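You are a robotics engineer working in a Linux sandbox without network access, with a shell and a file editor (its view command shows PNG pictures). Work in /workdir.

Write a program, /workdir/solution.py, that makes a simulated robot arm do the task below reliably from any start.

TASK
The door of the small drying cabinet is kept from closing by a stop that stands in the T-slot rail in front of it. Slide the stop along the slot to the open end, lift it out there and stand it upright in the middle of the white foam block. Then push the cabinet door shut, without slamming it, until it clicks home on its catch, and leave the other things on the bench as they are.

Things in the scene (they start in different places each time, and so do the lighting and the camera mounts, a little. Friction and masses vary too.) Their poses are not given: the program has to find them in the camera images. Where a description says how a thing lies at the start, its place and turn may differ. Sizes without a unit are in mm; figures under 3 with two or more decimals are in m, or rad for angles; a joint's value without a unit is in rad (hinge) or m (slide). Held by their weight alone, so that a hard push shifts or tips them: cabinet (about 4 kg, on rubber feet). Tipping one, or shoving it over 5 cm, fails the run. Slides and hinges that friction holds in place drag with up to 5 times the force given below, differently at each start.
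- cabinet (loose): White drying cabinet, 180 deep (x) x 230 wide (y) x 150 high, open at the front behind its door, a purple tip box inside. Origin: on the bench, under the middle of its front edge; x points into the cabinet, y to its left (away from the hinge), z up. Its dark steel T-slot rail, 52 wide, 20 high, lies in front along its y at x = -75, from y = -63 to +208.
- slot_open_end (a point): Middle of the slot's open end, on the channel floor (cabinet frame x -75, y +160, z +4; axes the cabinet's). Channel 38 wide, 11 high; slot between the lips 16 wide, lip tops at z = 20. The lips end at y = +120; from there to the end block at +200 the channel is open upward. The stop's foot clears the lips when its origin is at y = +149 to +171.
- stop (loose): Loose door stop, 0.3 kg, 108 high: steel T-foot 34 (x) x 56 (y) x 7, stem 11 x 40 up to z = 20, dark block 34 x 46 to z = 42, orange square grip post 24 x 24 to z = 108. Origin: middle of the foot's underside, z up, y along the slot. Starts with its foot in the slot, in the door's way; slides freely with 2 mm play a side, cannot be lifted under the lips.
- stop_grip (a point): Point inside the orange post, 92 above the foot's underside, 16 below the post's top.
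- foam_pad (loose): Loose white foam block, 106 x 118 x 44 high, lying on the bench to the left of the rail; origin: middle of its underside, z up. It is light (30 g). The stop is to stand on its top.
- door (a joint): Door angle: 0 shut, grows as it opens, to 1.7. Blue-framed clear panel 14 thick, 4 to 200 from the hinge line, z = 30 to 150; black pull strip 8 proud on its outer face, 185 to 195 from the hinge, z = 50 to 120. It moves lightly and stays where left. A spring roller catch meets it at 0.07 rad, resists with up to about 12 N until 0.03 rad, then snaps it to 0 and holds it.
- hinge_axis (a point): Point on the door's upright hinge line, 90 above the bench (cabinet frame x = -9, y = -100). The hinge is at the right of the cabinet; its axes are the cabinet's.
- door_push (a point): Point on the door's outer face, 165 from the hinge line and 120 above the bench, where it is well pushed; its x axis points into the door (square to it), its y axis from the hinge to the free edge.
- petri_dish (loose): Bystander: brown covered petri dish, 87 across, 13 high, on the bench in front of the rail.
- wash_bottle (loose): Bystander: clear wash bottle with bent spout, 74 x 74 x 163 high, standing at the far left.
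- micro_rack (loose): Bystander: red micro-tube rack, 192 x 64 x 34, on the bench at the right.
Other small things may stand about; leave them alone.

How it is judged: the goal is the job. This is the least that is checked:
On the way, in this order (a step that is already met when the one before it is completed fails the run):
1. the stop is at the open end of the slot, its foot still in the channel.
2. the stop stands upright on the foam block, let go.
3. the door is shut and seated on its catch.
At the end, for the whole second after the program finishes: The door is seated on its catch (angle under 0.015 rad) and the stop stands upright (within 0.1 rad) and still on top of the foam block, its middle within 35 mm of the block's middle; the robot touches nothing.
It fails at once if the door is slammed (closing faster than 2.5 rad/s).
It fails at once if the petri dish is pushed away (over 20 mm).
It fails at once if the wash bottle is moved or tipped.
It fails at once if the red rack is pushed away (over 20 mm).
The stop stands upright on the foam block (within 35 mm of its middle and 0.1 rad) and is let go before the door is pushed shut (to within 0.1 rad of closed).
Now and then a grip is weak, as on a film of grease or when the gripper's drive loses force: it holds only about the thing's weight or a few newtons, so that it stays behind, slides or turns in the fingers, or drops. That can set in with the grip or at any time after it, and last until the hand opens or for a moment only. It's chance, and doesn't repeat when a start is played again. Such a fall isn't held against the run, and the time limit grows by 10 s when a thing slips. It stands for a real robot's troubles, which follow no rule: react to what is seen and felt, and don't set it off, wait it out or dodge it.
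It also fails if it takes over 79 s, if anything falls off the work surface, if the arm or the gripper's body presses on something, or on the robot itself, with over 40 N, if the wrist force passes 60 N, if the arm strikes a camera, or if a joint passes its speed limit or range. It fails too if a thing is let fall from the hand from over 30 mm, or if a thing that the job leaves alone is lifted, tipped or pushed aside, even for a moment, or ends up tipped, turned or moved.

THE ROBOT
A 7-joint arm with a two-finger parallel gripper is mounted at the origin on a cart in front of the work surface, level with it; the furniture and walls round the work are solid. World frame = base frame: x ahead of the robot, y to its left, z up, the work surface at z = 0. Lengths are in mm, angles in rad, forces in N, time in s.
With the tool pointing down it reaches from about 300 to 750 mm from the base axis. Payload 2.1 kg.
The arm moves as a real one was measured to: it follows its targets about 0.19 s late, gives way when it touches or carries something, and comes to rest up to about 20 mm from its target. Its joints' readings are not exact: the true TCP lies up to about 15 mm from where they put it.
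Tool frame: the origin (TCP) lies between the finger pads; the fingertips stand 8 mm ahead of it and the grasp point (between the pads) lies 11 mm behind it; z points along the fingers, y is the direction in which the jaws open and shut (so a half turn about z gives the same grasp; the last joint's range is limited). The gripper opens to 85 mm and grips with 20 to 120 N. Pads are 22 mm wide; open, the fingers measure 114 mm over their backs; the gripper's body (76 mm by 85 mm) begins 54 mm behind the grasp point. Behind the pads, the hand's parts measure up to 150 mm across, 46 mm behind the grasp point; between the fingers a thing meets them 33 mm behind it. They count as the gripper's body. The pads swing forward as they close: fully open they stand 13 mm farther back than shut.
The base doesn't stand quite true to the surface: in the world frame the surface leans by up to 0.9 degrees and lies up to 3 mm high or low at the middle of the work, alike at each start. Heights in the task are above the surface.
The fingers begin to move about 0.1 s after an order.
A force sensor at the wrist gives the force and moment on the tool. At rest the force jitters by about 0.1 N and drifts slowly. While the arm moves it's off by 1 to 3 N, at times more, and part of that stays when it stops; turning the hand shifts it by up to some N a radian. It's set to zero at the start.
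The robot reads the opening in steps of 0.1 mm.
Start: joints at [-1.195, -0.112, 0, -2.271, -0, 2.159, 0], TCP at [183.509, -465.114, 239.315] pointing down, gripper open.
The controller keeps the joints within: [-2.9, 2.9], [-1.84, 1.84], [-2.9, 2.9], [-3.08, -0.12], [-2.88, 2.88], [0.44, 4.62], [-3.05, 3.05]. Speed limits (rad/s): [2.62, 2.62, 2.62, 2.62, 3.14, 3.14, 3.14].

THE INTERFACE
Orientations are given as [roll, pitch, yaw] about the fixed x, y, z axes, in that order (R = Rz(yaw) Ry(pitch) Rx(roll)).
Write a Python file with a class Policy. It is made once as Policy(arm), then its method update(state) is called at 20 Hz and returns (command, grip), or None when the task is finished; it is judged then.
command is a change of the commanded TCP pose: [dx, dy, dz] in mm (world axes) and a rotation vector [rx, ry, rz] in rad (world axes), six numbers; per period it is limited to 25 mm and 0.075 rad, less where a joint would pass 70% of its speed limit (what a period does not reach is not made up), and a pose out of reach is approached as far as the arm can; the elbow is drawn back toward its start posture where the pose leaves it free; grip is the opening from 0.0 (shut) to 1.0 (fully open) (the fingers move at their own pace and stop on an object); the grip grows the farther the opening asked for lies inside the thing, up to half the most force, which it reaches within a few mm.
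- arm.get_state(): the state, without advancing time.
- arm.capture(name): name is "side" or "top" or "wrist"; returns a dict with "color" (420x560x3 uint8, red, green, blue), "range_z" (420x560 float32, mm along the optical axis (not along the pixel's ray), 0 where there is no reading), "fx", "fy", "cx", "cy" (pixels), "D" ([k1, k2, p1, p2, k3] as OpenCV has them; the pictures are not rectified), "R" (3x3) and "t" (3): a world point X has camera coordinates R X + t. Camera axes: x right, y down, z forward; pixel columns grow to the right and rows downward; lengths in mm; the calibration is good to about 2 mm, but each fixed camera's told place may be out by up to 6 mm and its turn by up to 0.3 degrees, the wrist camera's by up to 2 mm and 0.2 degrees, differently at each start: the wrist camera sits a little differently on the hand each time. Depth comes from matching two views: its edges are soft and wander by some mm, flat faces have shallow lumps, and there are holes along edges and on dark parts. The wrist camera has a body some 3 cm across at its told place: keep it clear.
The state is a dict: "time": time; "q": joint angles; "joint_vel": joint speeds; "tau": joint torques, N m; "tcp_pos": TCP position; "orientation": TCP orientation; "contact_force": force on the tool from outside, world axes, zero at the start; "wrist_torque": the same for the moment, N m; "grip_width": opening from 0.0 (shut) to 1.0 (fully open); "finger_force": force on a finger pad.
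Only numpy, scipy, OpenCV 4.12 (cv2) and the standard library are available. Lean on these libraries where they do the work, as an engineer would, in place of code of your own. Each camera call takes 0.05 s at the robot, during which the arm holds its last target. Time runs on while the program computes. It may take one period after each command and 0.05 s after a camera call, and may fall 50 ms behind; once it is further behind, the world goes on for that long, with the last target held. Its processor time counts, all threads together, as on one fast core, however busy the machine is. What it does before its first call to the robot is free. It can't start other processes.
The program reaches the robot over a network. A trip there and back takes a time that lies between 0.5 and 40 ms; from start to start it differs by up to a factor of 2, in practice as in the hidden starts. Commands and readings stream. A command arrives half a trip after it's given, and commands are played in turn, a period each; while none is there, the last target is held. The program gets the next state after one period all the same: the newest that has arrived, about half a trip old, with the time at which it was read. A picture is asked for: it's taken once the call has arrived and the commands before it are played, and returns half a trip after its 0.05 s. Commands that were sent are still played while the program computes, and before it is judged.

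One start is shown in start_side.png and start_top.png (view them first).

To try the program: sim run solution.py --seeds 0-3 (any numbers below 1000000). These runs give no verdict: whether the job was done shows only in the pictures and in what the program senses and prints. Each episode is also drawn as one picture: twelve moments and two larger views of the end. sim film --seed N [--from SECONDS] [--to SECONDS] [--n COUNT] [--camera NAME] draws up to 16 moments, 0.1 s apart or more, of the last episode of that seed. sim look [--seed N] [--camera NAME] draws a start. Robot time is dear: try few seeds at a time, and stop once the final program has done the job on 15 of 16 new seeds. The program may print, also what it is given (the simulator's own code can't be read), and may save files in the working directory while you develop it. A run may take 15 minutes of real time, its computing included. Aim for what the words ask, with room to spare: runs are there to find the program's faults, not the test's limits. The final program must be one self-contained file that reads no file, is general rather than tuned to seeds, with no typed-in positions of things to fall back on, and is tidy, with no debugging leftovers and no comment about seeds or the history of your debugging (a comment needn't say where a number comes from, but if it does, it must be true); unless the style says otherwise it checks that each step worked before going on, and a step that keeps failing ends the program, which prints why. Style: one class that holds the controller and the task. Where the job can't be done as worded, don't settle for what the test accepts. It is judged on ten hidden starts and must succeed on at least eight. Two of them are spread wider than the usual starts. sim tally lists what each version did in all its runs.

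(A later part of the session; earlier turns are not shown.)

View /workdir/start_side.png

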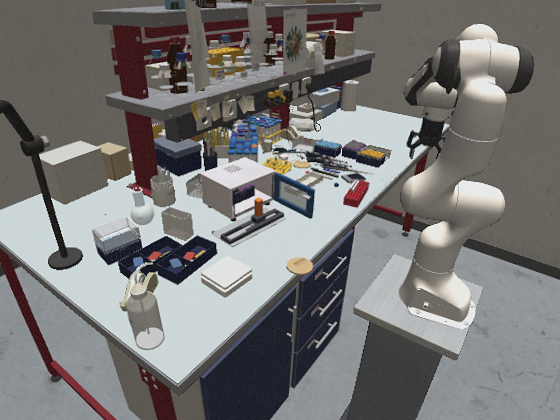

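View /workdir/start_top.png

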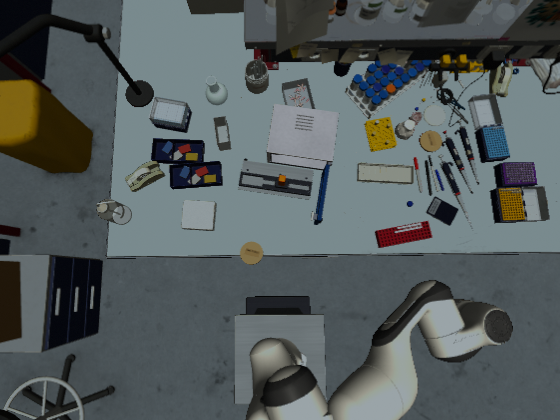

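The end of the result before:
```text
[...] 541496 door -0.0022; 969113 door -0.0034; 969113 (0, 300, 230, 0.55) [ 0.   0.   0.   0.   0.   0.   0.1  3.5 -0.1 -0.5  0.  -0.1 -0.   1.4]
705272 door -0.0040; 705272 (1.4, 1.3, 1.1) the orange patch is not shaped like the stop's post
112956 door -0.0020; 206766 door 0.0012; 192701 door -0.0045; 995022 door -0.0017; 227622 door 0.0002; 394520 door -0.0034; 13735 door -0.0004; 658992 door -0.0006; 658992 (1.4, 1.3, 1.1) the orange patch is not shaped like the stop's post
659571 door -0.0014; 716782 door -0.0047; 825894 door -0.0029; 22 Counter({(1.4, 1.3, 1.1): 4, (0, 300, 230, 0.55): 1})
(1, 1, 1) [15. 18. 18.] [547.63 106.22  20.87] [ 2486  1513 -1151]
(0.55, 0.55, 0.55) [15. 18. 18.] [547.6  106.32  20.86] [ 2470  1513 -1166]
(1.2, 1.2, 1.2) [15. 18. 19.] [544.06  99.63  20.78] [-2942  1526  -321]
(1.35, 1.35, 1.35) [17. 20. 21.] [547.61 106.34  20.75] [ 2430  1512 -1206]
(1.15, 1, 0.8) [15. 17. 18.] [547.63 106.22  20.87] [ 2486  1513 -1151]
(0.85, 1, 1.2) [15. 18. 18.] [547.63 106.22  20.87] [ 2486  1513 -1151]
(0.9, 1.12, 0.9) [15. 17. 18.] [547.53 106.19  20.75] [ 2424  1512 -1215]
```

```bash
cd /workdir && cat -n solution.py
```

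```bash
cd /workdir && cat t.py; echo ------; cat t2.py; echo -----; cat off.py; echo ----; cat ed.py; sim tally
```

```text
     1	"""Take the door stop out of its T-slot, stand it on the foam block and shut the cabinet door.
     2	
     3	The top camera gives a rough layout.  Whatever the hand touches is measured again with the wrist
     4	camera from close by, which cancels most of the error in the arm's joint readings.
     5	A step that fails raises RuntimeError; the hand then withdraws and the step starts from a new look.
     6	Lengths are in mm, angles in rad, forces in N; poses are 4x4 matrices in the arm's world frame.
     7	"""
     8	from collections import deque
     9	
    10	import cv2
    11	import numpy as np
    12	from numpy.linalg import inv, norm
    13	from scipy.optimize import least_squares
    14	from scipy.spatial.transform import Rotation
    15	
    16	# The things, in their own frames.
    17	CABINET_SIZE, CABINET_HEIGHT = (180.0, 230.0), 150.0
    18	FOAM_SIZE, FOAM_HEIGHT = (106.0, 118.0), 44.0
    19	RAIL_X, RAIL_TOP, CHANNEL_FLOOR, OPEN_END_Y = -75.0, 20.0, 4.0, 160.0
    20	POST_WIDTH, POST_BOTTOM, POST_TOP = 24.0, 42.0, 108.0
    21	POST_MIDDLE = (POST_BOTTOM + POST_TOP) / 2
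    22	HINGE = (-9.0, -100.0)
    23	DOOR_FACE = -7.0            # x of the outer face in the door's frame
    24	CATCH_ANGLE = 0.07
    25	
    26	# The hand.  Its parts are boxes in the tool frame, at the approach opening.
    27	TIPS = ((-12, -29, -12), (12, 29, 8))
    28	FINGERS = (((-15, -40, -42), (15, 40, -12)), ((-20, -60, -62), (20, 60, -42)))
    29	BODY = (((-22, -78, -105), (22, 78, -62)), ((-42, -47, -220), (42, 47, -62)), ((-100, -25, -160), (-40, 30, -112)))
    30	FULL_OPENING, APPROACH_OPENING, RELEASE_OPENING = 85.0, 42.0, 56.0
    31	FINGERTIP = 8.0             # ahead of the TCP
    32	FIRM_GRIP = 40.0            # finger force below which a grip counts as weak
    33	
    34	# Colours as HSV ranges, in pictures balanced so that the bench top is this neutral grey.
    35	# They go down to pale shades because glare on the lens washes colours out.
    36	BENCH_GREY = 170.0
    37	WHITE = ((0, 0, 60), (180, 90, 255))
    38	DARK = ((0, 0, 0), (180, 255, 110))
    39	BLUE = ((95, 45, 15), (125, 255, 255))
    40	ORANGE = ((7, 85, 30), (20, 255, 255))
    41	ORANGE_TO_YELLOW = ((7, 85, 30), (30, 255, 255))   # overexposed orange turns yellow
    42	
    43	# The controller.
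    44	PERIOD = 0.05
    45	TRIM_GAIN = 0.14            # share of the tracking error taken out each period
    46	GIVE_GAIN = 0.14            # mm per period and newton by which a soft move yields
    47	FREE_FORCE = 1.5            # a soft move does not yield to less than this
    48	
    49	# The plan.
    50	TRAVEL_HEIGHT = 235.0       # TCP height that clears the cabinet, the door and the bottle
    51	GRIP_HEIGHT = 73.0          # TCP above the stop's underside
    52	CARRY_HEIGHT = 30.0         # of the stop's underside: if it slips, it lands still between the pads
    53	FOAM_APPROACH = 125.0       # this far from the foam's middle the stop is raised to pass over it
    54	FOAM_GAP = 18.0             # of the stop's underside as it passes over the foam
    55	PUSH_RADIUS, PUSH_HEIGHT, PUSH_TILT = 172.0, 129.0, 0.3
    56	PUSH_LEAD = 13.0            # from the TCP to the door's face when the tilted fingertips touch it
    57	EDGE_RADIUS, EDGE_TILT = 182.0, 0.72
    58	DOOR_RATE = 0.48            # rad/s; the catch sticks if the door creeps onto it
    59	LEANING_TWIST = -0.9        # at this twist the wrist has the range to stand a fallen stop up
    60	SEATED_ANGLE = 0.009        # the door counts as shut below this
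    61	OFF_MIDDLE = 15.0           # the stop counts as in the middle of the foam within this
    62	STOP_TRIES, DOOR_TRIES = 5, 3
    63	
    64	
    65	class Policy:
    66	    """Runs the task as a generator that moves a reference pose, which the controller tracks."""
    67	
    68	    def __init__(self, arm):
    69	        self.arm = arm
    70	        self.state = arm.get_state()
    71	        self.ref = self._tcp()
    72	        self.trail = deque([self.ref] * 8, maxlen=8)
    73	        self.opening = FULL_OPENING
    74	        self.force_zero = np.zeros(3)
    75	        self.forces = deque([np.zeros(3)], maxlen=5)
    76	        self.force_limit = np.inf
    77	        self.soft = False
    78	        self.rays = {}
    79	        self.random = np.random.default_rng(0)
    80	        self.camera_mount = self.cabinet = self.foam = None
    81	        self.scenery = {}       # what was last seen around the foam and around the stop
    82	        self.stop_place = None  # where the stop was last seen or held
    83	        self.held = None        # pose of the stop in the tool frame while it is gripped
    84	        self.steps = self._task()
    85	
    86	    def update(self, state):
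    87	        missed = round((state["time"] - self.state["time"]) / PERIOD) - 1
    88	        self.trail.extend([self.ref] * missed)
    89	        self.state = state
    90	        self.forces.append(np.array(state["contact_force"]))
    91	        try:
    92	            next(self.steps)
    93	        except StopIteration:
    94	            return None
    95	        except RuntimeError as why:
    96	            print(f"Giving up: {why}.")
    97	            return None
    98	        return self._command(), self.opening / FULL_OPENING
    99	
   100	    # ---------------------------------------------------------------- the task
   101	
   102	    def _task(self):
   103	        self._survey()
   104	        yield from self._repeat(self._move_stop, STOP_TRIES, "the stop was not stood on the foam")
   105	        yield from self._repeat(self._shut_door, DOOR_TRIES, "the door was not shut")
   106	
   107	    def _repeat(self, step, tries, failure):
   108	        """Run a step until it works, putting the stop down and withdrawing after each failure."""
   109	        for attempt in range(tries):
   110	            try:
   111	                yield from step(first=attempt == 0)
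   112	                return
   113	            except RuntimeError as why:
   114	                print(f"{self.state['time']:.1f} s: {why}.")
   115	                if self._is_holding():
   116	                    yield from self._ease_off()
   117	                    yield from self._set_down(reach=130.0, speed=28.0)
   118	                yield from self._withdraw()
   119	        raise RuntimeError(f"{failure} in {tries} tries")
   120	
   121	    def _survey(self):
   122	        """Find the rough layout with the top camera while the arm is still out of the way."""
   123	        self.camera_mount = inv(self._tcp()) @ self._camera_pose(self.arm.capture("wrist"))
   124	        view = self._look("top")
   125	        roof = self._find_box(view, CABINET_SIZE, CABINET_HEIGHT, "cabinet")
   126	        self.cabinet = roof @ self._pose(x=-CABINET_SIZE[0] / 2)
   127	        self._find_foam(view)
   128	        self.stop_place = (self.cabinet @ self._pose(RAIL_X, 40.0))[:3, 3]
   129	
   130	    # ---------------------------------------------------------------- the stop
   131	
   132	    def _move_stop(self, first):
   133	        """Bring the stop from wherever it is now to the middle of the foam."""
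   134	        if first or norm((self.stop_place - self.foam[:3, 3])[:2]) < 200.0:
   135	            yield from self._hover(self.foam[:3, 3])
   136	            view = self._look("wrist")
   137	            self._find_foam(view)
   138	            self.scenery["foam"] = self._scenery(view)
   139	        stop = yield from self._inspect_stop()
   140	        if not self._stands_on_foam(stop):
   141	            if self._is_in_rail(stop):
   142	                yield from self._grasp(stop, self._grip_pose())
   143	                yield from self._slide_to_open_end()
   144	            else:
   145	                yield from self._grasp(*self._choose_grip(stop))
   146	            yield from self._lift()
   147	            yield from self._carry()
   148	            stop = yield from self._stand_on_foam()
   149	        if not self._stands_on_foam(stop):
   150	            raise RuntimeError("the stop does not stand in the middle of the foam")
   151	        print(f"The stop stands {norm(self._into(self.foam, stop[:3, 3])[:2]):.0f} mm from the foam's middle.")
   152	
   153	    def _inspect_stop(self):
   154	        """Look down on the stop, moving closer if it is far off the middle of the picture."""
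   155	        for _ in range(2):
   156	            yield from self._hover(self.stop_place)
   157	            view = self._look("wrist")
   158	            self.stop_place = self._post_points(view).mean(axis=0)
   159	            if norm((self.stop_place - self.ref[:3, 3])[:2]) < 70.0:
   160	                break
   161	        x, y, _ = self._into(self.cabinet, self.stop_place)
   162	        if abs(x - RAIL_X) < 50.0 and y < 200.0:
   163	            self._find_rail(view, slack=36)
   164	        self.scenery["stop"] = self._scenery(view)
   165	        return self._find_stop(view)
   166	
   167	    def _choose_grip(self, stop):
   168	        """Stop frame and grip that leave the hand room around a dropped stop; it may brush the foam."""
   169	        lean = np.arccos(stop[2, 2])
   170	        if lean < 0.45:
   171	            options = [(turn, self._grip_pose()) for turn in (0.0, np.pi / 2, -np.pi / 2)]
   172	        else:
   173	            options = [(0.0, self._grip_pose(max(lean - hand_lean, 0.0), height, aside))
   174	                       for hand_lean in (0.62, 0.45, 0.3) for height in (GRIP_HEIGHT, 62.0)
   175	                       for aside in (0.0, 4.0, -4.0)]
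   176	        points = self.scenery["stop"][:, :3]
   177	        points = points[self._box_distance(self._into(stop, points), (-15, -15, 0), (15, 15, POST_TOP)) > 3.0]
   178	        is_foam = norm(self._into(self.foam, points)[:, :2], axis=1) < norm(FOAM_SIZE) / 2
   179	        usable = []
   180	        for turn, grip in options:
   181	            in_tool = self._into(stop @ self._pose(yaw=turn) @ grip, points)
   182	            blocked, brushed = (np.any([self._box_distance(in_tool, *box) < 0.0 for box in boxes], axis=0)
   183	                                for boxes in ((TIPS, *BODY), FINGERS))
   184	            if np.sum(blocked | (brushed & ~is_foam)) < 5:
   185	                usable.append((np.sum(brushed), stop @ self._pose(yaw=turn), grip))
   186	        if not usable:
   187	            raise RuntimeError("there is no room for the hand around the stop")
   188	        return min(usable, key=lambda option: option[0])[1:]
   189	
   190	    def _grip_pose(self, tilt=0.0, height=GRIP_HEIGHT, aside=0.0):
   191	        """The tool in the stop's frame, with the jaws across the post."""
   192	        return self._pose(0.0, aside, height, pitch=-tilt) @ self._pose(roll=np.pi)
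   193	
   194	    def _grasp(self, stop, grip):
   195	        """Close in on the stop, correct for a second look from just above it, and grip it."""
   196	        self.opening = APPROACH_OPENING
   197	        ready = self._within_wrist_range(stop @ grip) @ self._pose(z=-62.0)
   198	        if norm(self._difference(ready, self.ref)[3:]) > 0.3:
   199	            yield from self._travel(ready)
   200	        yield from self._move(ready, 200.0)
   201	        yield from self._settle(3.0)
   202	        free = (1, 1, 1, 0, 0, 0) if self._is_in_rail(stop) else (1, 1, 1, 1, 1, 0)
   203	        stop = self._fit_post(self._post_points(self._look("wrist")), [stop], free)
   204	        self._tare()
   205	        yield from self._move(self._within_wrist_range(stop @ grip), 70.0, limit=10.0)
   206	        yield from self._settle(2.0)
   207	        self._tare()
   208	        self.soft = True
   209	        self.opening = 0.0
   210	        yield from self._wait(0.7)
   211	        self.held = inv(self._pose(y=-grip[1, 3]) @ grip)
   212	        self._feel_grip()
   213	        self._see_grip(self._look("wrist"))
   214	
   215	    def _slide_to_open_end(self):
   216	        """Slide along the slot, foot just off the floor, until the camera shows it clear of the lips."""
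   217	        for _ in range(5):
   218	            view = self._look("wrist")
   219	            self._find_rail(view, slack=18)
   220	            if self._see_grip(view) > 6.0:
   221	                raise RuntimeError("the stop slipped in the fingers while sliding")
   222	            y = (inv(self.cabinet) @ view["tool"] @ self.held)[1, 3]
   223	            if abs(OPEN_END_Y - y) < 4.0:
   224	                return
   225	            y = OPEN_END_Y if y > OPEN_END_Y - 70.0 else OPEN_END_Y - 45.0
   226	            goal = self.cabinet @ self._pose(RAIL_X, y, CHANNEL_FLOOR + 1.5) @ inv(self.held)
   227	            yield from self._move(goal, 60.0, limit=14.0)
   228	            yield from self._settle(2.5)
   229	        raise RuntimeError("the stop did not reach the open end of the slot")
   230	
   231	    def _lift(self):
   232	        """Take the stop's weight and check the grip while it can still be put straight back."""
   233	        yield from self._move(self._pose(z=9.0) @ self.ref, 40.0, limit=14.0)
   234	        yield from self._settle(4.5)
   235	        if self._see_grip(self._look("wrist")) > 4.0 or self.state["finger_force"] < FIRM_GRIP:
   236	            raise RuntimeError("the grip is too weak to lift the stop")
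   237	        yield from self._move(self._pose(z=CARRY_HEIGHT - CHANNEL_FLOOR - 9.0) @ self.ref, 50.0, limit=14.0)
   238	        yield from self._settle(4.5)
   239	        if self._see_grip(self._look("wrist")) > 10.0:
   240	            raise RuntimeError("the stop stayed behind when lifted")
   241	        self.soft = False
   242	
   243	    def _carry(self):
   244	        """Bring the stop, upright, above the foam, making up for any slip before it gets there."""
   245	        stop = self.ref @ self.held
   246	        back = (stop[:3, 3] - self.foam[:3, 3]) * (1, 1, 0)
   247	        heading = self._yaw(stop)
   248	        if stop[2, 2] < 0.95:
   249	            heading = np.arctan2(self.foam[1, 3], self.foam[0, 3]) + LEANING_TWIST
   250	            yield from self._move(self._pose(z=120.0) @ self.ref, 130.0)
   251	            yield from self._turn_and_move(self._pose(*self.foam[:2, 3], 190.0, roll=np.pi, yaw=heading), 150.0)
   252	            yield from self._move(self._over_foam(45.0, heading), 150.0)
   253	        elif norm(back) > FOAM_APPROACH + 10.0:
   254	            back *= FOAM_APPROACH / norm(back)
   255	            height = max(CARRY_HEIGHT, self._highest_between(stop[:3, 3], self.foam[:3, 3] + back) + 12.0)
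   256	            goal = self._pose(*back) @ self._over_foam(height - FOAM_HEIGHT, heading)
   257	            yield from self._rise_to(goal)
   258	            yield from self._move(goal, 130.0, limit=10.0)
   259	        yield from self._settle()
   260	        self._see_grip(self._look("wrist"))
   261	        if self.state["finger_force"] < FIRM_GRIP and (self.ref @ self.held)[2, 3] < self.foam[2, 3] + FOAM_HEIGHT:
< truncated lines 262-510 >
...np.clip(twist, -2.85, 2.85) - twist)
   511	
   512	    def _turned(self, pose, angle):
   513	        """The pose turned on the spot about the vertical."""
   514	        return self._pose(*pose[:3, 3], yaw=angle) @ self._pose(*-pose[:3, 3]) @ pose
   515	
   516	    def _settle(self, tolerance=np.inf):
   517	        """Let the arm catch up with the reference, giving it up to 1.5 s to get within the tolerance."""
   518	        for count in range(30):
   519	            error = self._difference(self.ref, self._tcp())
   520	            if count >= 6 and norm(error[:3]) < tolerance and norm(error[3:]) < 0.012 * tolerance:
   521	                return
   522	            yield from self._watch()
   523	
   524	    def _wait(self, duration):
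   525	        for _ in range(round(duration / PERIOD)):
   526	            yield
   527	
   528	    def _tare(self):
   529	        self.force_zero = np.mean(self.forces, axis=0)
   530	
   531	    def _force(self):
   532	        return np.mean(list(self.forces)[-2:], axis=0) - self.force_zero
   533	
   534	    def _tcp(self):
   535	        return self._pose(*self.state["tcp_pos"], *self.state["orientation"])
   536	
   537	    # ---------------------------------------------------------------- perception
   538	
   539	    def _look(self, camera):
   540	        """Take a picture; return its colours, world points and heights, and the bench's and tool's frames."""
   541	        shot = self.arm.capture(camera)
   542	        depth = shot["range_z"]
   543	        if camera not in self.rays:
   544	            matrix = np.array([[shot["fx"], 0, shot["cx"]], [0, shot["fy"], shot["cy"]], [0, 0, 1]])
   545	            pixels = np.indices(depth.shape, np.float32)[::-1].reshape(2, -1).T.copy()
   546	            flat = cv2.undistortPoints(pixels[:, None], matrix, np.asarray(shot["D"]))
   547	            self.rays[camera] = cv2.convertPointsToHomogeneous(flat).reshape(*depth.shape, 3)
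   548	        pose = self._camera_pose(shot)
   549	        points = cv2.transform(self.rays[camera] * np.where(depth > 0, depth, np.nan)[..., None], pose[:3])
   550	        bench = self._fit_bench(points, 1.5 if camera == "wrist" else 4.0)
   551	        height = cv2.transform(points, inv(bench)[2:3])
   552	        bench_colour = np.median(shot["color"][::7, ::7][np.abs(height[::7, ::7]) < 2.0], axis=0)
   553	        balanced = cv2.transform(shot["color"], np.diag(BENCH_GREY / np.maximum(bench_colour, 1.0)))
   554	        return {"hsv": cv2.cvtColor(balanced, cv2.COLOR_RGB2HSV), "points": points, "height": height, "bench": bench,
   555	                "tool": pose @ inv(self.camera_mount) if camera == "wrist" else self._tcp()}
   556	
   557	    def _fit_bench(self, points, tolerance):
   558	        """Frame on the bench top, z along its normal: the plane with most points on it and few under it."""
   559	        low = points[::7, ::7].reshape(-1, 3).astype(float)
   560	        low = low[(np.abs(low[:, 2]) < 35.0) & (norm(low[:, :2], axis=1) < 950.0)]
   561	        if len(low) < 100:
   562	            raise RuntimeError("the bench is not in view")
   563	        rows = np.c_[low[:, :2], np.ones(len(low))]
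   564	        picks = self.random.integers(len(low), size=(120, 3))
   565	        planes = (np.linalg.pinv(rows[picks]) @ low[picks, 2:])[..., 0]
   566	        above = (low[:, 2] - planes @ rows.T) / tolerance
   567	        plane = planes[(np.maximum(1.0 - above ** 2, 0.0) - (above < -1.5)).sum(axis=1).argmax()]
   568	        for _ in range(3):
   569	            near = np.abs(rows @ plane - low[:, 2]) < tolerance
   570	            plane = np.linalg.lstsq(rows[near], low[near, 2], rcond=None)[0]
   571	        return self._pose(z=plane[2], roll=np.arctan(plane[1]), pitch=-np.arctan(plane[0]))
   572	
   573	    def _scenery(self, view):
   574	        """What stands on the bench in a view from travel height, as rows of x, y, z and height."""
   575	        hand = (self._into(view["tool"], view["points"])[..., 2] < 25.0).astype(np.uint8)
   576	        standing = (view["height"] > 8.0) & (cv2.dilate(hand, np.ones((19, 19))) == 0)
   577	        return np.dstack([view["points"], view["height"]])[::3, ::3][standing[::3, ::3]]
   578	
   579	    def _find_box(self, view, size, height, name, region=True):
   580	        """Pose (under its middle, x away from the robot) of the white box with this top face."""
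   581	        white = cv2.inRange(view["hsv"], *WHITE) > 0
   582	        top = self._into(view["bench"], view["points"][region & white & (np.abs(view["height"] - height) < 9.0)])
   583	        top = top[norm(top[:, :2], axis=1) < 995.0, :2]
   584	        cells = tuple(((top + 1000.0) / 4.0).astype(int).T)
   585	        grid = np.zeros((500, 500), np.uint8)
   586	        grid[cells] = 1
   587	        grid = cv2.morphologyEx(grid, cv2.MORPH_CLOSE, np.ones((3, 3)))
   588	        grid = cv2.morphologyEx(grid, cv2.MORPH_OPEN, np.ones((5, 5)))
   589	        labels = cv2.connectedComponents(grid)[1][cells]
   590	        found = []
   591	        for label in np.unique(labels[labels > 0]):
   592	            middle, sides, turn = self._rectangle(top[labels == label])
   593	            found.append((norm(sides - size), *middle, (turn + np.pi / 2) % np.pi - np.pi / 2))
   594	        if not found or min(found)[0] > 30.0:
   595	            raise RuntimeError(f"the {name} was not found")
   596	        _, x, y, yaw = min(found)
   597	        return view["bench"] @ self._pose(x, y, yaw=yaw)
   598	
   599	    def _find_foam(self, view):
   600	        left_of_cabinet = self._into(self.cabinet, view["points"])[..., 1] > CABINET_SIZE[1] / 2
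   601	        self.foam = self._find_box(view, FOAM_SIZE, FOAM_HEIGHT, "foam block", left_of_cabinet)
   602	
   603	    def _find_rail(self, view, slack):
   604	        """Refine the cabinet's pose, by up to slack, by matching the drawing of the rail's top face."""
   605	        on_bench = inv(view["bench"]) @ self.cabinet @ self._pose(RAIL_X)
   606	        guess = view["bench"] @ self._pose(*on_bench[:2, 3], yaw=self._yaw(on_bench))
   607	        points = self._into(guess, view["points"][::2, ::2].astype(float))
   608	        near = (np.abs(points[..., 0]) < 32.0 + slack) & (np.abs(points[..., 1] - 72.0) < 145.0 + slack)
   609	        top = points[near & (np.abs(points[..., 2] - RAIL_TOP) < 2.0)][::2]
   610	        floor = points[near & (points[..., 2] < CHANNEL_FLOOR + 2.0)][::2]
   611	
   612	        def outline(xy):
   613	            return np.max([self._box_distance(xy, (-26, -63), (26, 208)),
   614	                           -self._box_distance(xy, (-8, -55), (8, 130)),
   615	                           -self._box_distance(xy, (-19, 120), (19, 200))], axis=0)
   616	
   617	        def moved(shift):
   618	            return self._pose(*shift[:2], yaw=shift[2] / 100.0)
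   619	
   620	        def misfit(shift):
   621	            on, off = (outline(self._into(moved(shift), seen)[:, :2]) for seen in (top, floor[::3]))
   622	            return np.r_[np.maximum(on + 0.5, 0.0), np.minimum(off - 0.5, 0.0)]
   623	
   624	        cells = np.stack(np.meshgrid(np.arange(-29, 30, 2), np.arange(-67, 212, 2), indexing="ij"), axis=-1)
   625	        drawing = (outline(cells.reshape(-1, 2)) < 0.0).reshape(cells.shape[:2]).astype(np.float32)
   626	        edges = np.arange(-30 - slack, 31 + slack, 2), np.arange(-68 - slack, 213 + slack, 2)
   627	        matches = []
   628	        for turn in np.arange(-slack, slack + 1, 6) / 3.0:
   629	            on, off = (np.histogram2d(*self._into(moved((0, 0, turn)), seen)[:, :2].T, edges)[0]
   630	                       for seen in (top, floor))
   631	            score = cv2.matchTemplate((on - off).astype(np.float32), drawing, cv2.TM_CCORR)
   632	            place = 2.0 * np.array(np.unravel_index(score.argmax(), score.shape)) - slack
   633	            matches.append((score.max(), *(moved((0, 0, turn))[:2, :2] @ place), turn))
   634	        score, *shift = max(matches)
   635	        if score < max(100.0, 0.5 * len(top)):
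   636	            raise RuntimeError("the rail was not found")
   637	        shift = least_squares(misfit, shift, loss="cauchy", max_nfev=15, ftol=1e-3).x
   638	        self.cabinet = guess @ moved(shift) @ self._pose(-RAIL_X)
   639	
   640	    def _find_door(self, view):
   641	        """The door's angle, from the direction of its blue top edge."""
   642	        blue = cv2.inRange(view["hsv"], *BLUE) > 0
   643	        edge = view["points"][blue & (np.abs(view["height"] - CABINET_HEIGHT) < 3.0)]
   644	        edge = self._into(self._door_pose(0.0), edge)[:, :2]
   645	        edge = edge[np.abs(norm(edge, axis=1) - 110.0) < 95.0]
   646	        if len(edge) < 200 or self._rectangle(edge)[1][1] < 70.0:
   647	            raise RuntimeError("the door was not found")
   648	        dx, dy = cv2.fitLine(edge, cv2.DIST_HUBER, 0, 0.01, 0.01)[:2, 0]
   649	        return (np.arctan2(-dx, dy) + 0.6) % np.pi - 0.6
   650	
   651	    def _post_points(self, view):
   652	        """World points of the patch, around where the stop is believed to be, with most orange or high pixels."""
   653	        orange = cv2.inRange(view["hsv"], *ORANGE_TO_YELLOW)
   654	        offset = view["points"][..., :2] - self.stop_place[:2].astype(np.float32)
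   655	        orange[~((np.hypot(offset[..., 0], offset[..., 1]) < 220.0) & (view["height"] > 21.0))] = 0
   656	        orange = cv2.morphologyEx(orange, cv2.MORPH_CLOSE, np.ones((3, 3)))
   657	        labels = cv2.connectedComponents(cv2.erode(orange, np.ones((3, 3))))[1]
   658	        telling = (cv2.inRange(view["hsv"], *ORANGE) > 0) | (view["height"] > 80.0)
   659	        votes = np.bincount(labels[telling & (labels > 0)], minlength=1)
   660	        if votes.max() < 150:
   661	            raise RuntimeError("the stop's orange post was not found")
   662	        points = view["points"][labels == votes.argmax()]
   663	        return points[np.isfinite(points[:, 0])].astype(float)
   664	
   665	    def _find_stop(self, view):
   666	        """Pose of the free stop: x away from the robot if it stands, x downward if it lies or leans."""
   667	        post = self._post_points(view)
   668	        self.stop_place = post.mean(axis=0)
   669	        seen = self._into(view["bench"], post)
   670	        summit = np.percentile(seen[:, 2], 90)
   671	        middle, _, turn = self._rectangle(seen[seen[:, 2] > summit - 4.0])
   672	        guesses = [self._pose(*middle, summit - POST_TOP, yaw=turn)] if summit > 80.0 else []
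   673	        axis = np.linalg.svd(seen - seen.mean(axis=0), full_matrices=False)[2][0]
   674	        middle = seen.mean(axis=0) - (0.0, 0.0, 8.0)
   675	        ends = [self._pose(*middle, pitch=np.arccos(z), yaw=np.arctan2(y, x)) @ self._pose(z=-POST_MIDDLE)
   676	                for x, y, z in (axis, -axis)]
   677	        dark = self._into(view["bench"], view["points"][cv2.inRange(view["hsv"], *DARK) > 0][::4])
   678	        guesses.append(max(ends, key=lambda end: np.sum(self._box_distance(
   679	            self._into(end, dark), (-30, -25, 18), (-8, 25, POST_BOTTOM)) < 0.0)))
   680	        stop = self._fit_post(post, [view["bench"] @ guess for guess in guesses], free=(1, 1, 1, 1, 1, 1))
   681	        if self._is_in_rail(stop):
   682	            in_slot = self.cabinet @ self._pose(*self._into(self.cabinet, stop[:3, 3]))
   683	            return self._fit_post(post, [in_slot], free=(1, 1, 1, 0, 0, 0))
   684	        wanted = self.cabinet[:3, 0] if stop[2, 2] > np.cos(0.45) else (0.0, 0.0, -1.0)
   685	        return max((stop @ self._pose(yaw=k * np.pi / 2) for k in range(4)), key=lambda pose: pose[:3, 0] @ wanted)
   686	
   687	    def _fit_post(self, points, guesses, free):
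   688	        """Pose of the stop that puts the orange points on its post, from the first guess that fits.
   689	
   690	        free marks which of the stop's own x, y, z, roll, pitch and yaw may change.
   691	        """
   692	        points = points[::len(points) // 700 + 1]
   693	        half = np.array([POST_WIDTH, POST_WIDTH, POST_TOP - POST_BOTTOM]) / 2
   694	
   695	        def moved(shift):
   696	            return self._pose(*shift * free / (1, 1, 1, 30, 30, 30))
   697	
   698	        def misfit(shift, seen):
   699	            return np.r_[self._box_distance(self._into(moved(shift), seen), -half, half), 0.15 * shift]
   700	
   701	        for guess in guesses:
   702	            middle = guess @ self._pose(z=POST_MIDDLE)
   703	            fit = least_squares(misfit, np.zeros(6), args=(self._into(middle, points),),
   704	                                loss="soft_l1", f_scale=0.7, max_nfev=30, ftol=1e-3)
   705	            if np.mean(np.abs(fit.fun) < 2.0) > 0.8:
   706	                return middle @ moved(fit.x) @ self._pose(z=-POST_MIDDLE)
   707	        raise RuntimeError("the orange patch is not shaped like the stop's post")
   708	
   709	    # ---------------------------------------------------------------- geometry
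   710	
   711	    @staticmethod
   712	    def _pose(x=0.0, y=0.0, z=0.0, roll=0.0, pitch=0.0, yaw=0.0):
   713	        pose = np.eye(4)
   714	        pose[:3, :3] = Rotation.from_euler("xyz", [roll, pitch, yaw]).as_matrix()
   715	        pose[:3, 3] = x, y, z
   716	        return pose
   717	
   718	    @staticmethod
   719	    def _camera_pose(shot):
   720	        return inv(np.vstack([np.c_[shot["R"], shot["t"]], [0.0, 0.0, 0.0, 1.0]]))
   721	
   722	    @staticmethod
   723	    def _difference(pose, origin):
   724	        """Translation and rotation vector, in world axes, from origin to pose."""
   725	        turn = Rotation.from_matrix(pose[:3, :3] @ origin[:3, :3].T).as_rotvec()
   726	        return np.r_[pose[:3, 3] - origin[:3, 3], turn]
   727	
   728	    @staticmethod
   729	    def _yaw(pose):
   730	        return np.arctan2(pose[1, 0], pose[0, 0])
   731	
   732	    @staticmethod
   733	    def _into(frame, points):
   734	        """The points in the coordinates of frame."""
   735	        return (points - frame[:3, 3].astype(points.dtype)) @ frame[:3, :3].astype(points.dtype)
   736	
   737	    @staticmethod
   738	    def _rectangle(points):
   739	        """Middle, (short, long) sides and the short side's direction of the points' outline in xy."""
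   740	        middle, sides, turn = cv2.minAreaRect(np.ascontiguousarray(points[:, :2], np.float32))
   741	        return middle, np.sort(sides), np.radians(turn if sides[0] < sides[1] else turn - 90.0)
   742	
   743	    @staticmethod
   744	    def _box_distance(points, low, high):
   745	        """Signed distance of the points from the surface of a box, negative inside."""
   746	        beyond = np.maximum(np.subtract(low, points), np.subtract(points, high))
   747	        return norm(np.maximum(beyond, 0.0), axis=1) + np.minimum(beyond.max(axis=1), 0.0)
```

```text
from off import *
import glob,re,collections
ks=[f[7:-4] for f in glob.glob('data/r_*.pkl') if re.fullmatch(r'\d+',f[7:-4]) and f[7:-4] not in('988000','36918')]
G=[(1,1,1),(0,300,230,.55),(0,300,320,.55),(0,200,200,.55),(0,90,150,.55),(.55,.55,.55),(1.35,1.35,1.35),(1.15,1,.8),(.85,1,1.2),(.9,1.12,.9),(1.4,1.3,1.1)]
bad=collections.Counter()
vv,uu=np.mgrid[:420,:560]
def fx(o,g,n):
    if len(g)==3: return np.clip(o*np.array(g,np.float32),0,255).astype(np.uint8)
    if n=='top': g=(0,g[1],g[2]-80,g[3])
    w=(g[3]*np.exp(-((uu-g[1])**2+(vv-g[2])**2)/2/70.**2))[...,None].astype(np.float32)
    return (o*(1-w)+w*190).astype(np.uint8)
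for k in ks:
    a=Arm(k);orig=[c['color'] for t,n,c in a.pics];f=lambda t:max(j for j,x in enumerate(a.pics) if abs(x[0]-t)<.006)
    dn=[float(n.split()[0]) for n in a.notes if ' door ' in n];hn=[float(n.split()[0]) for n in a.notes if ' held ' in n]
    ref=None
    for g in G:
        for (t,n,c),o in zip(a.pics,orig): c['color']=fx(o,g,n) if n!='side' else o
        a.i=0;p=Policy(a)
        try:
            p._survey();r=[*p.cabinet[:2,3],*p.foam[:2,3]]
            p._find_foam(p._look('wrist'));r+=[*p.foam[:2,3]]
            v=p._look('wrist');p._find_rail(v,36);s=p._find_stop(v);r+=[*s[:3,3]]
            a.i=f(hn[0]);v=p._look('wrist');p.held=inv(p._grip_pose());p._see_grip(v);r+=[*p.held[:3,3]]
            for t in(dn[0],dn[-1]):
                a.i=f(t);v=p._look('wrist');p._find_rail(v,36);r.append(p._find_door(v)*400)
            r=np.array(r)
            if ref is None: ref=r;print(k,'door %.4f'%(r[-1]/400),end='; ')
            if abs(r-ref).max()>3.5: print(k,g,(r-ref).round(1));bad[g]+=1
        except RuntimeError as e: print(k,g,e);bad[g]+=1
print(len(ks),bad)
------
from off import *
# lying stop in the recorded drop
a,p=load(290645);f=lambda t:max(j for j,x in enumerate(a.pics) if abs(x[0]-t)<.006);orig=a.pics[f(21.29)][2]['color']
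for g in[(1,1,1),(.55,.55,.55),(1.2,1.2,1.2),(1.35,1.35,1.35),(1.15,1,.8),(.85,1,1.2),(.9,1.12,.9)]:
    a.pics[f(21.29)][2]['color']=np.clip(orig*np.array(g),0,255).astype(np.uint8)
    a.i=f(21.29);v=p._look('wrist');p.stop_place=v['tool'][:3,3]
    try: print(g,np.percentile(v['hsv'][(v['hsv'][...,1]>175)&(v['hsv'][...,0]<31)&(abs(v['height']-29)<3)&(norm(v['points'][...,:2]-p.stop_place[:2],axis=2)<80)][:,0],[10,50,90]),desc(p._find_stop(v)))
    except RuntimeError as e: print(g,e)
-----
import pickle,numpy as np,cv2,time
from solution import *
np.set_printoptions(precision=2,suppress=True,linewidth=200)
class Arm:
    def __init__(s,k): s.log,s.pics,s.notes=pickle.load(open(f'data/r_{k}.pkl','rb')); s.i=0
    def get_state(s): return s.log[0]
    def capture(s,n): s.i+=1; return s.pics[s.i-1][2]
def load(k):
    a=Arm(k);p=Policy(a);p._survey();return a,p
def desc(T): return '%s %s'%(T[:3,3], np.round(1000*Rotation.from_matrix(T[:3,:3]).as_euler('xyz')).astype(int))
----
s=open('solution.py').read()
def rep(a,b):
    global s
    assert s.count(a)==1,(s.count(a),a)
    s=s.replace(a,b)
def save(): open('solution.py','w').write(s)
versions 1-7: 9 runs
version 8, dev1.py: 1 runs, on seeds 3; peak wrist force 41 N, highest fall 8 mm, largest shift of a thing to be left alone 0 mm
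version 9, dev.py: 2 runs, on seeds 0-1; peak wrist force 19 N, highest fall 0 mm, largest shift of a thing to be left alone 0 mm
version 10, dev1.py: 2 runs, on seeds 4-5; peak wrist force 6 N, highest fall 44 mm, largest shift of a thing to be left alone 1 mm
version 11, dev1.py: 2 runs, on seeds 4-5; peak wrist force 36 N, highest fall 17 mm, largest shift of a thing to be left alone 1 mm
version 12, dev.py: 6 runs, on seeds 6-11; peak wrist force 19 N, highest fall 6 mm, largest shift of a thing to be left alone 1 mm
version 13, dev.py: 7 runs, on seeds 11-17; peak wrist force 20 N, highest fall 0 mm, largest shift of a thing to be left alone 1 mm
version 14, dev_18.py: 1 runs, on seeds 18; peak wrist force 28 N, highest fall 9 mm, largest shift of a thing to be left alone 0 mm
version 15, dev_19.py: 1 runs, on seeds 19; peak wrist force 35 N, highest fall 28 mm, largest shift of a thing to be left alone 0 mm
version 16, dev_20.py: 1 runs, on seeds 20; peak wrist force 18 N, highest fall 0 mm, largest shift of a thing to be left alone 1 mm
version 17, dev_21.py: 1 runs, on seeds 21; peak wrist force 17 N, highest fall 16 mm, largest shift of a thing to be left alone 0 mm
version 18, solution.py: 8 runs, on seeds 100-107; peak wrist force 24 N, highest fall 0 mm, largest shift of a thing to be left alone 1 mm
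version 19, dev.py: 2 runs, on seeds 105-106; peak wrist force 20 N, highest fall 0 mm, largest shift of a thing to be left alone 1 mm
The program as it stands hasn't run.
```

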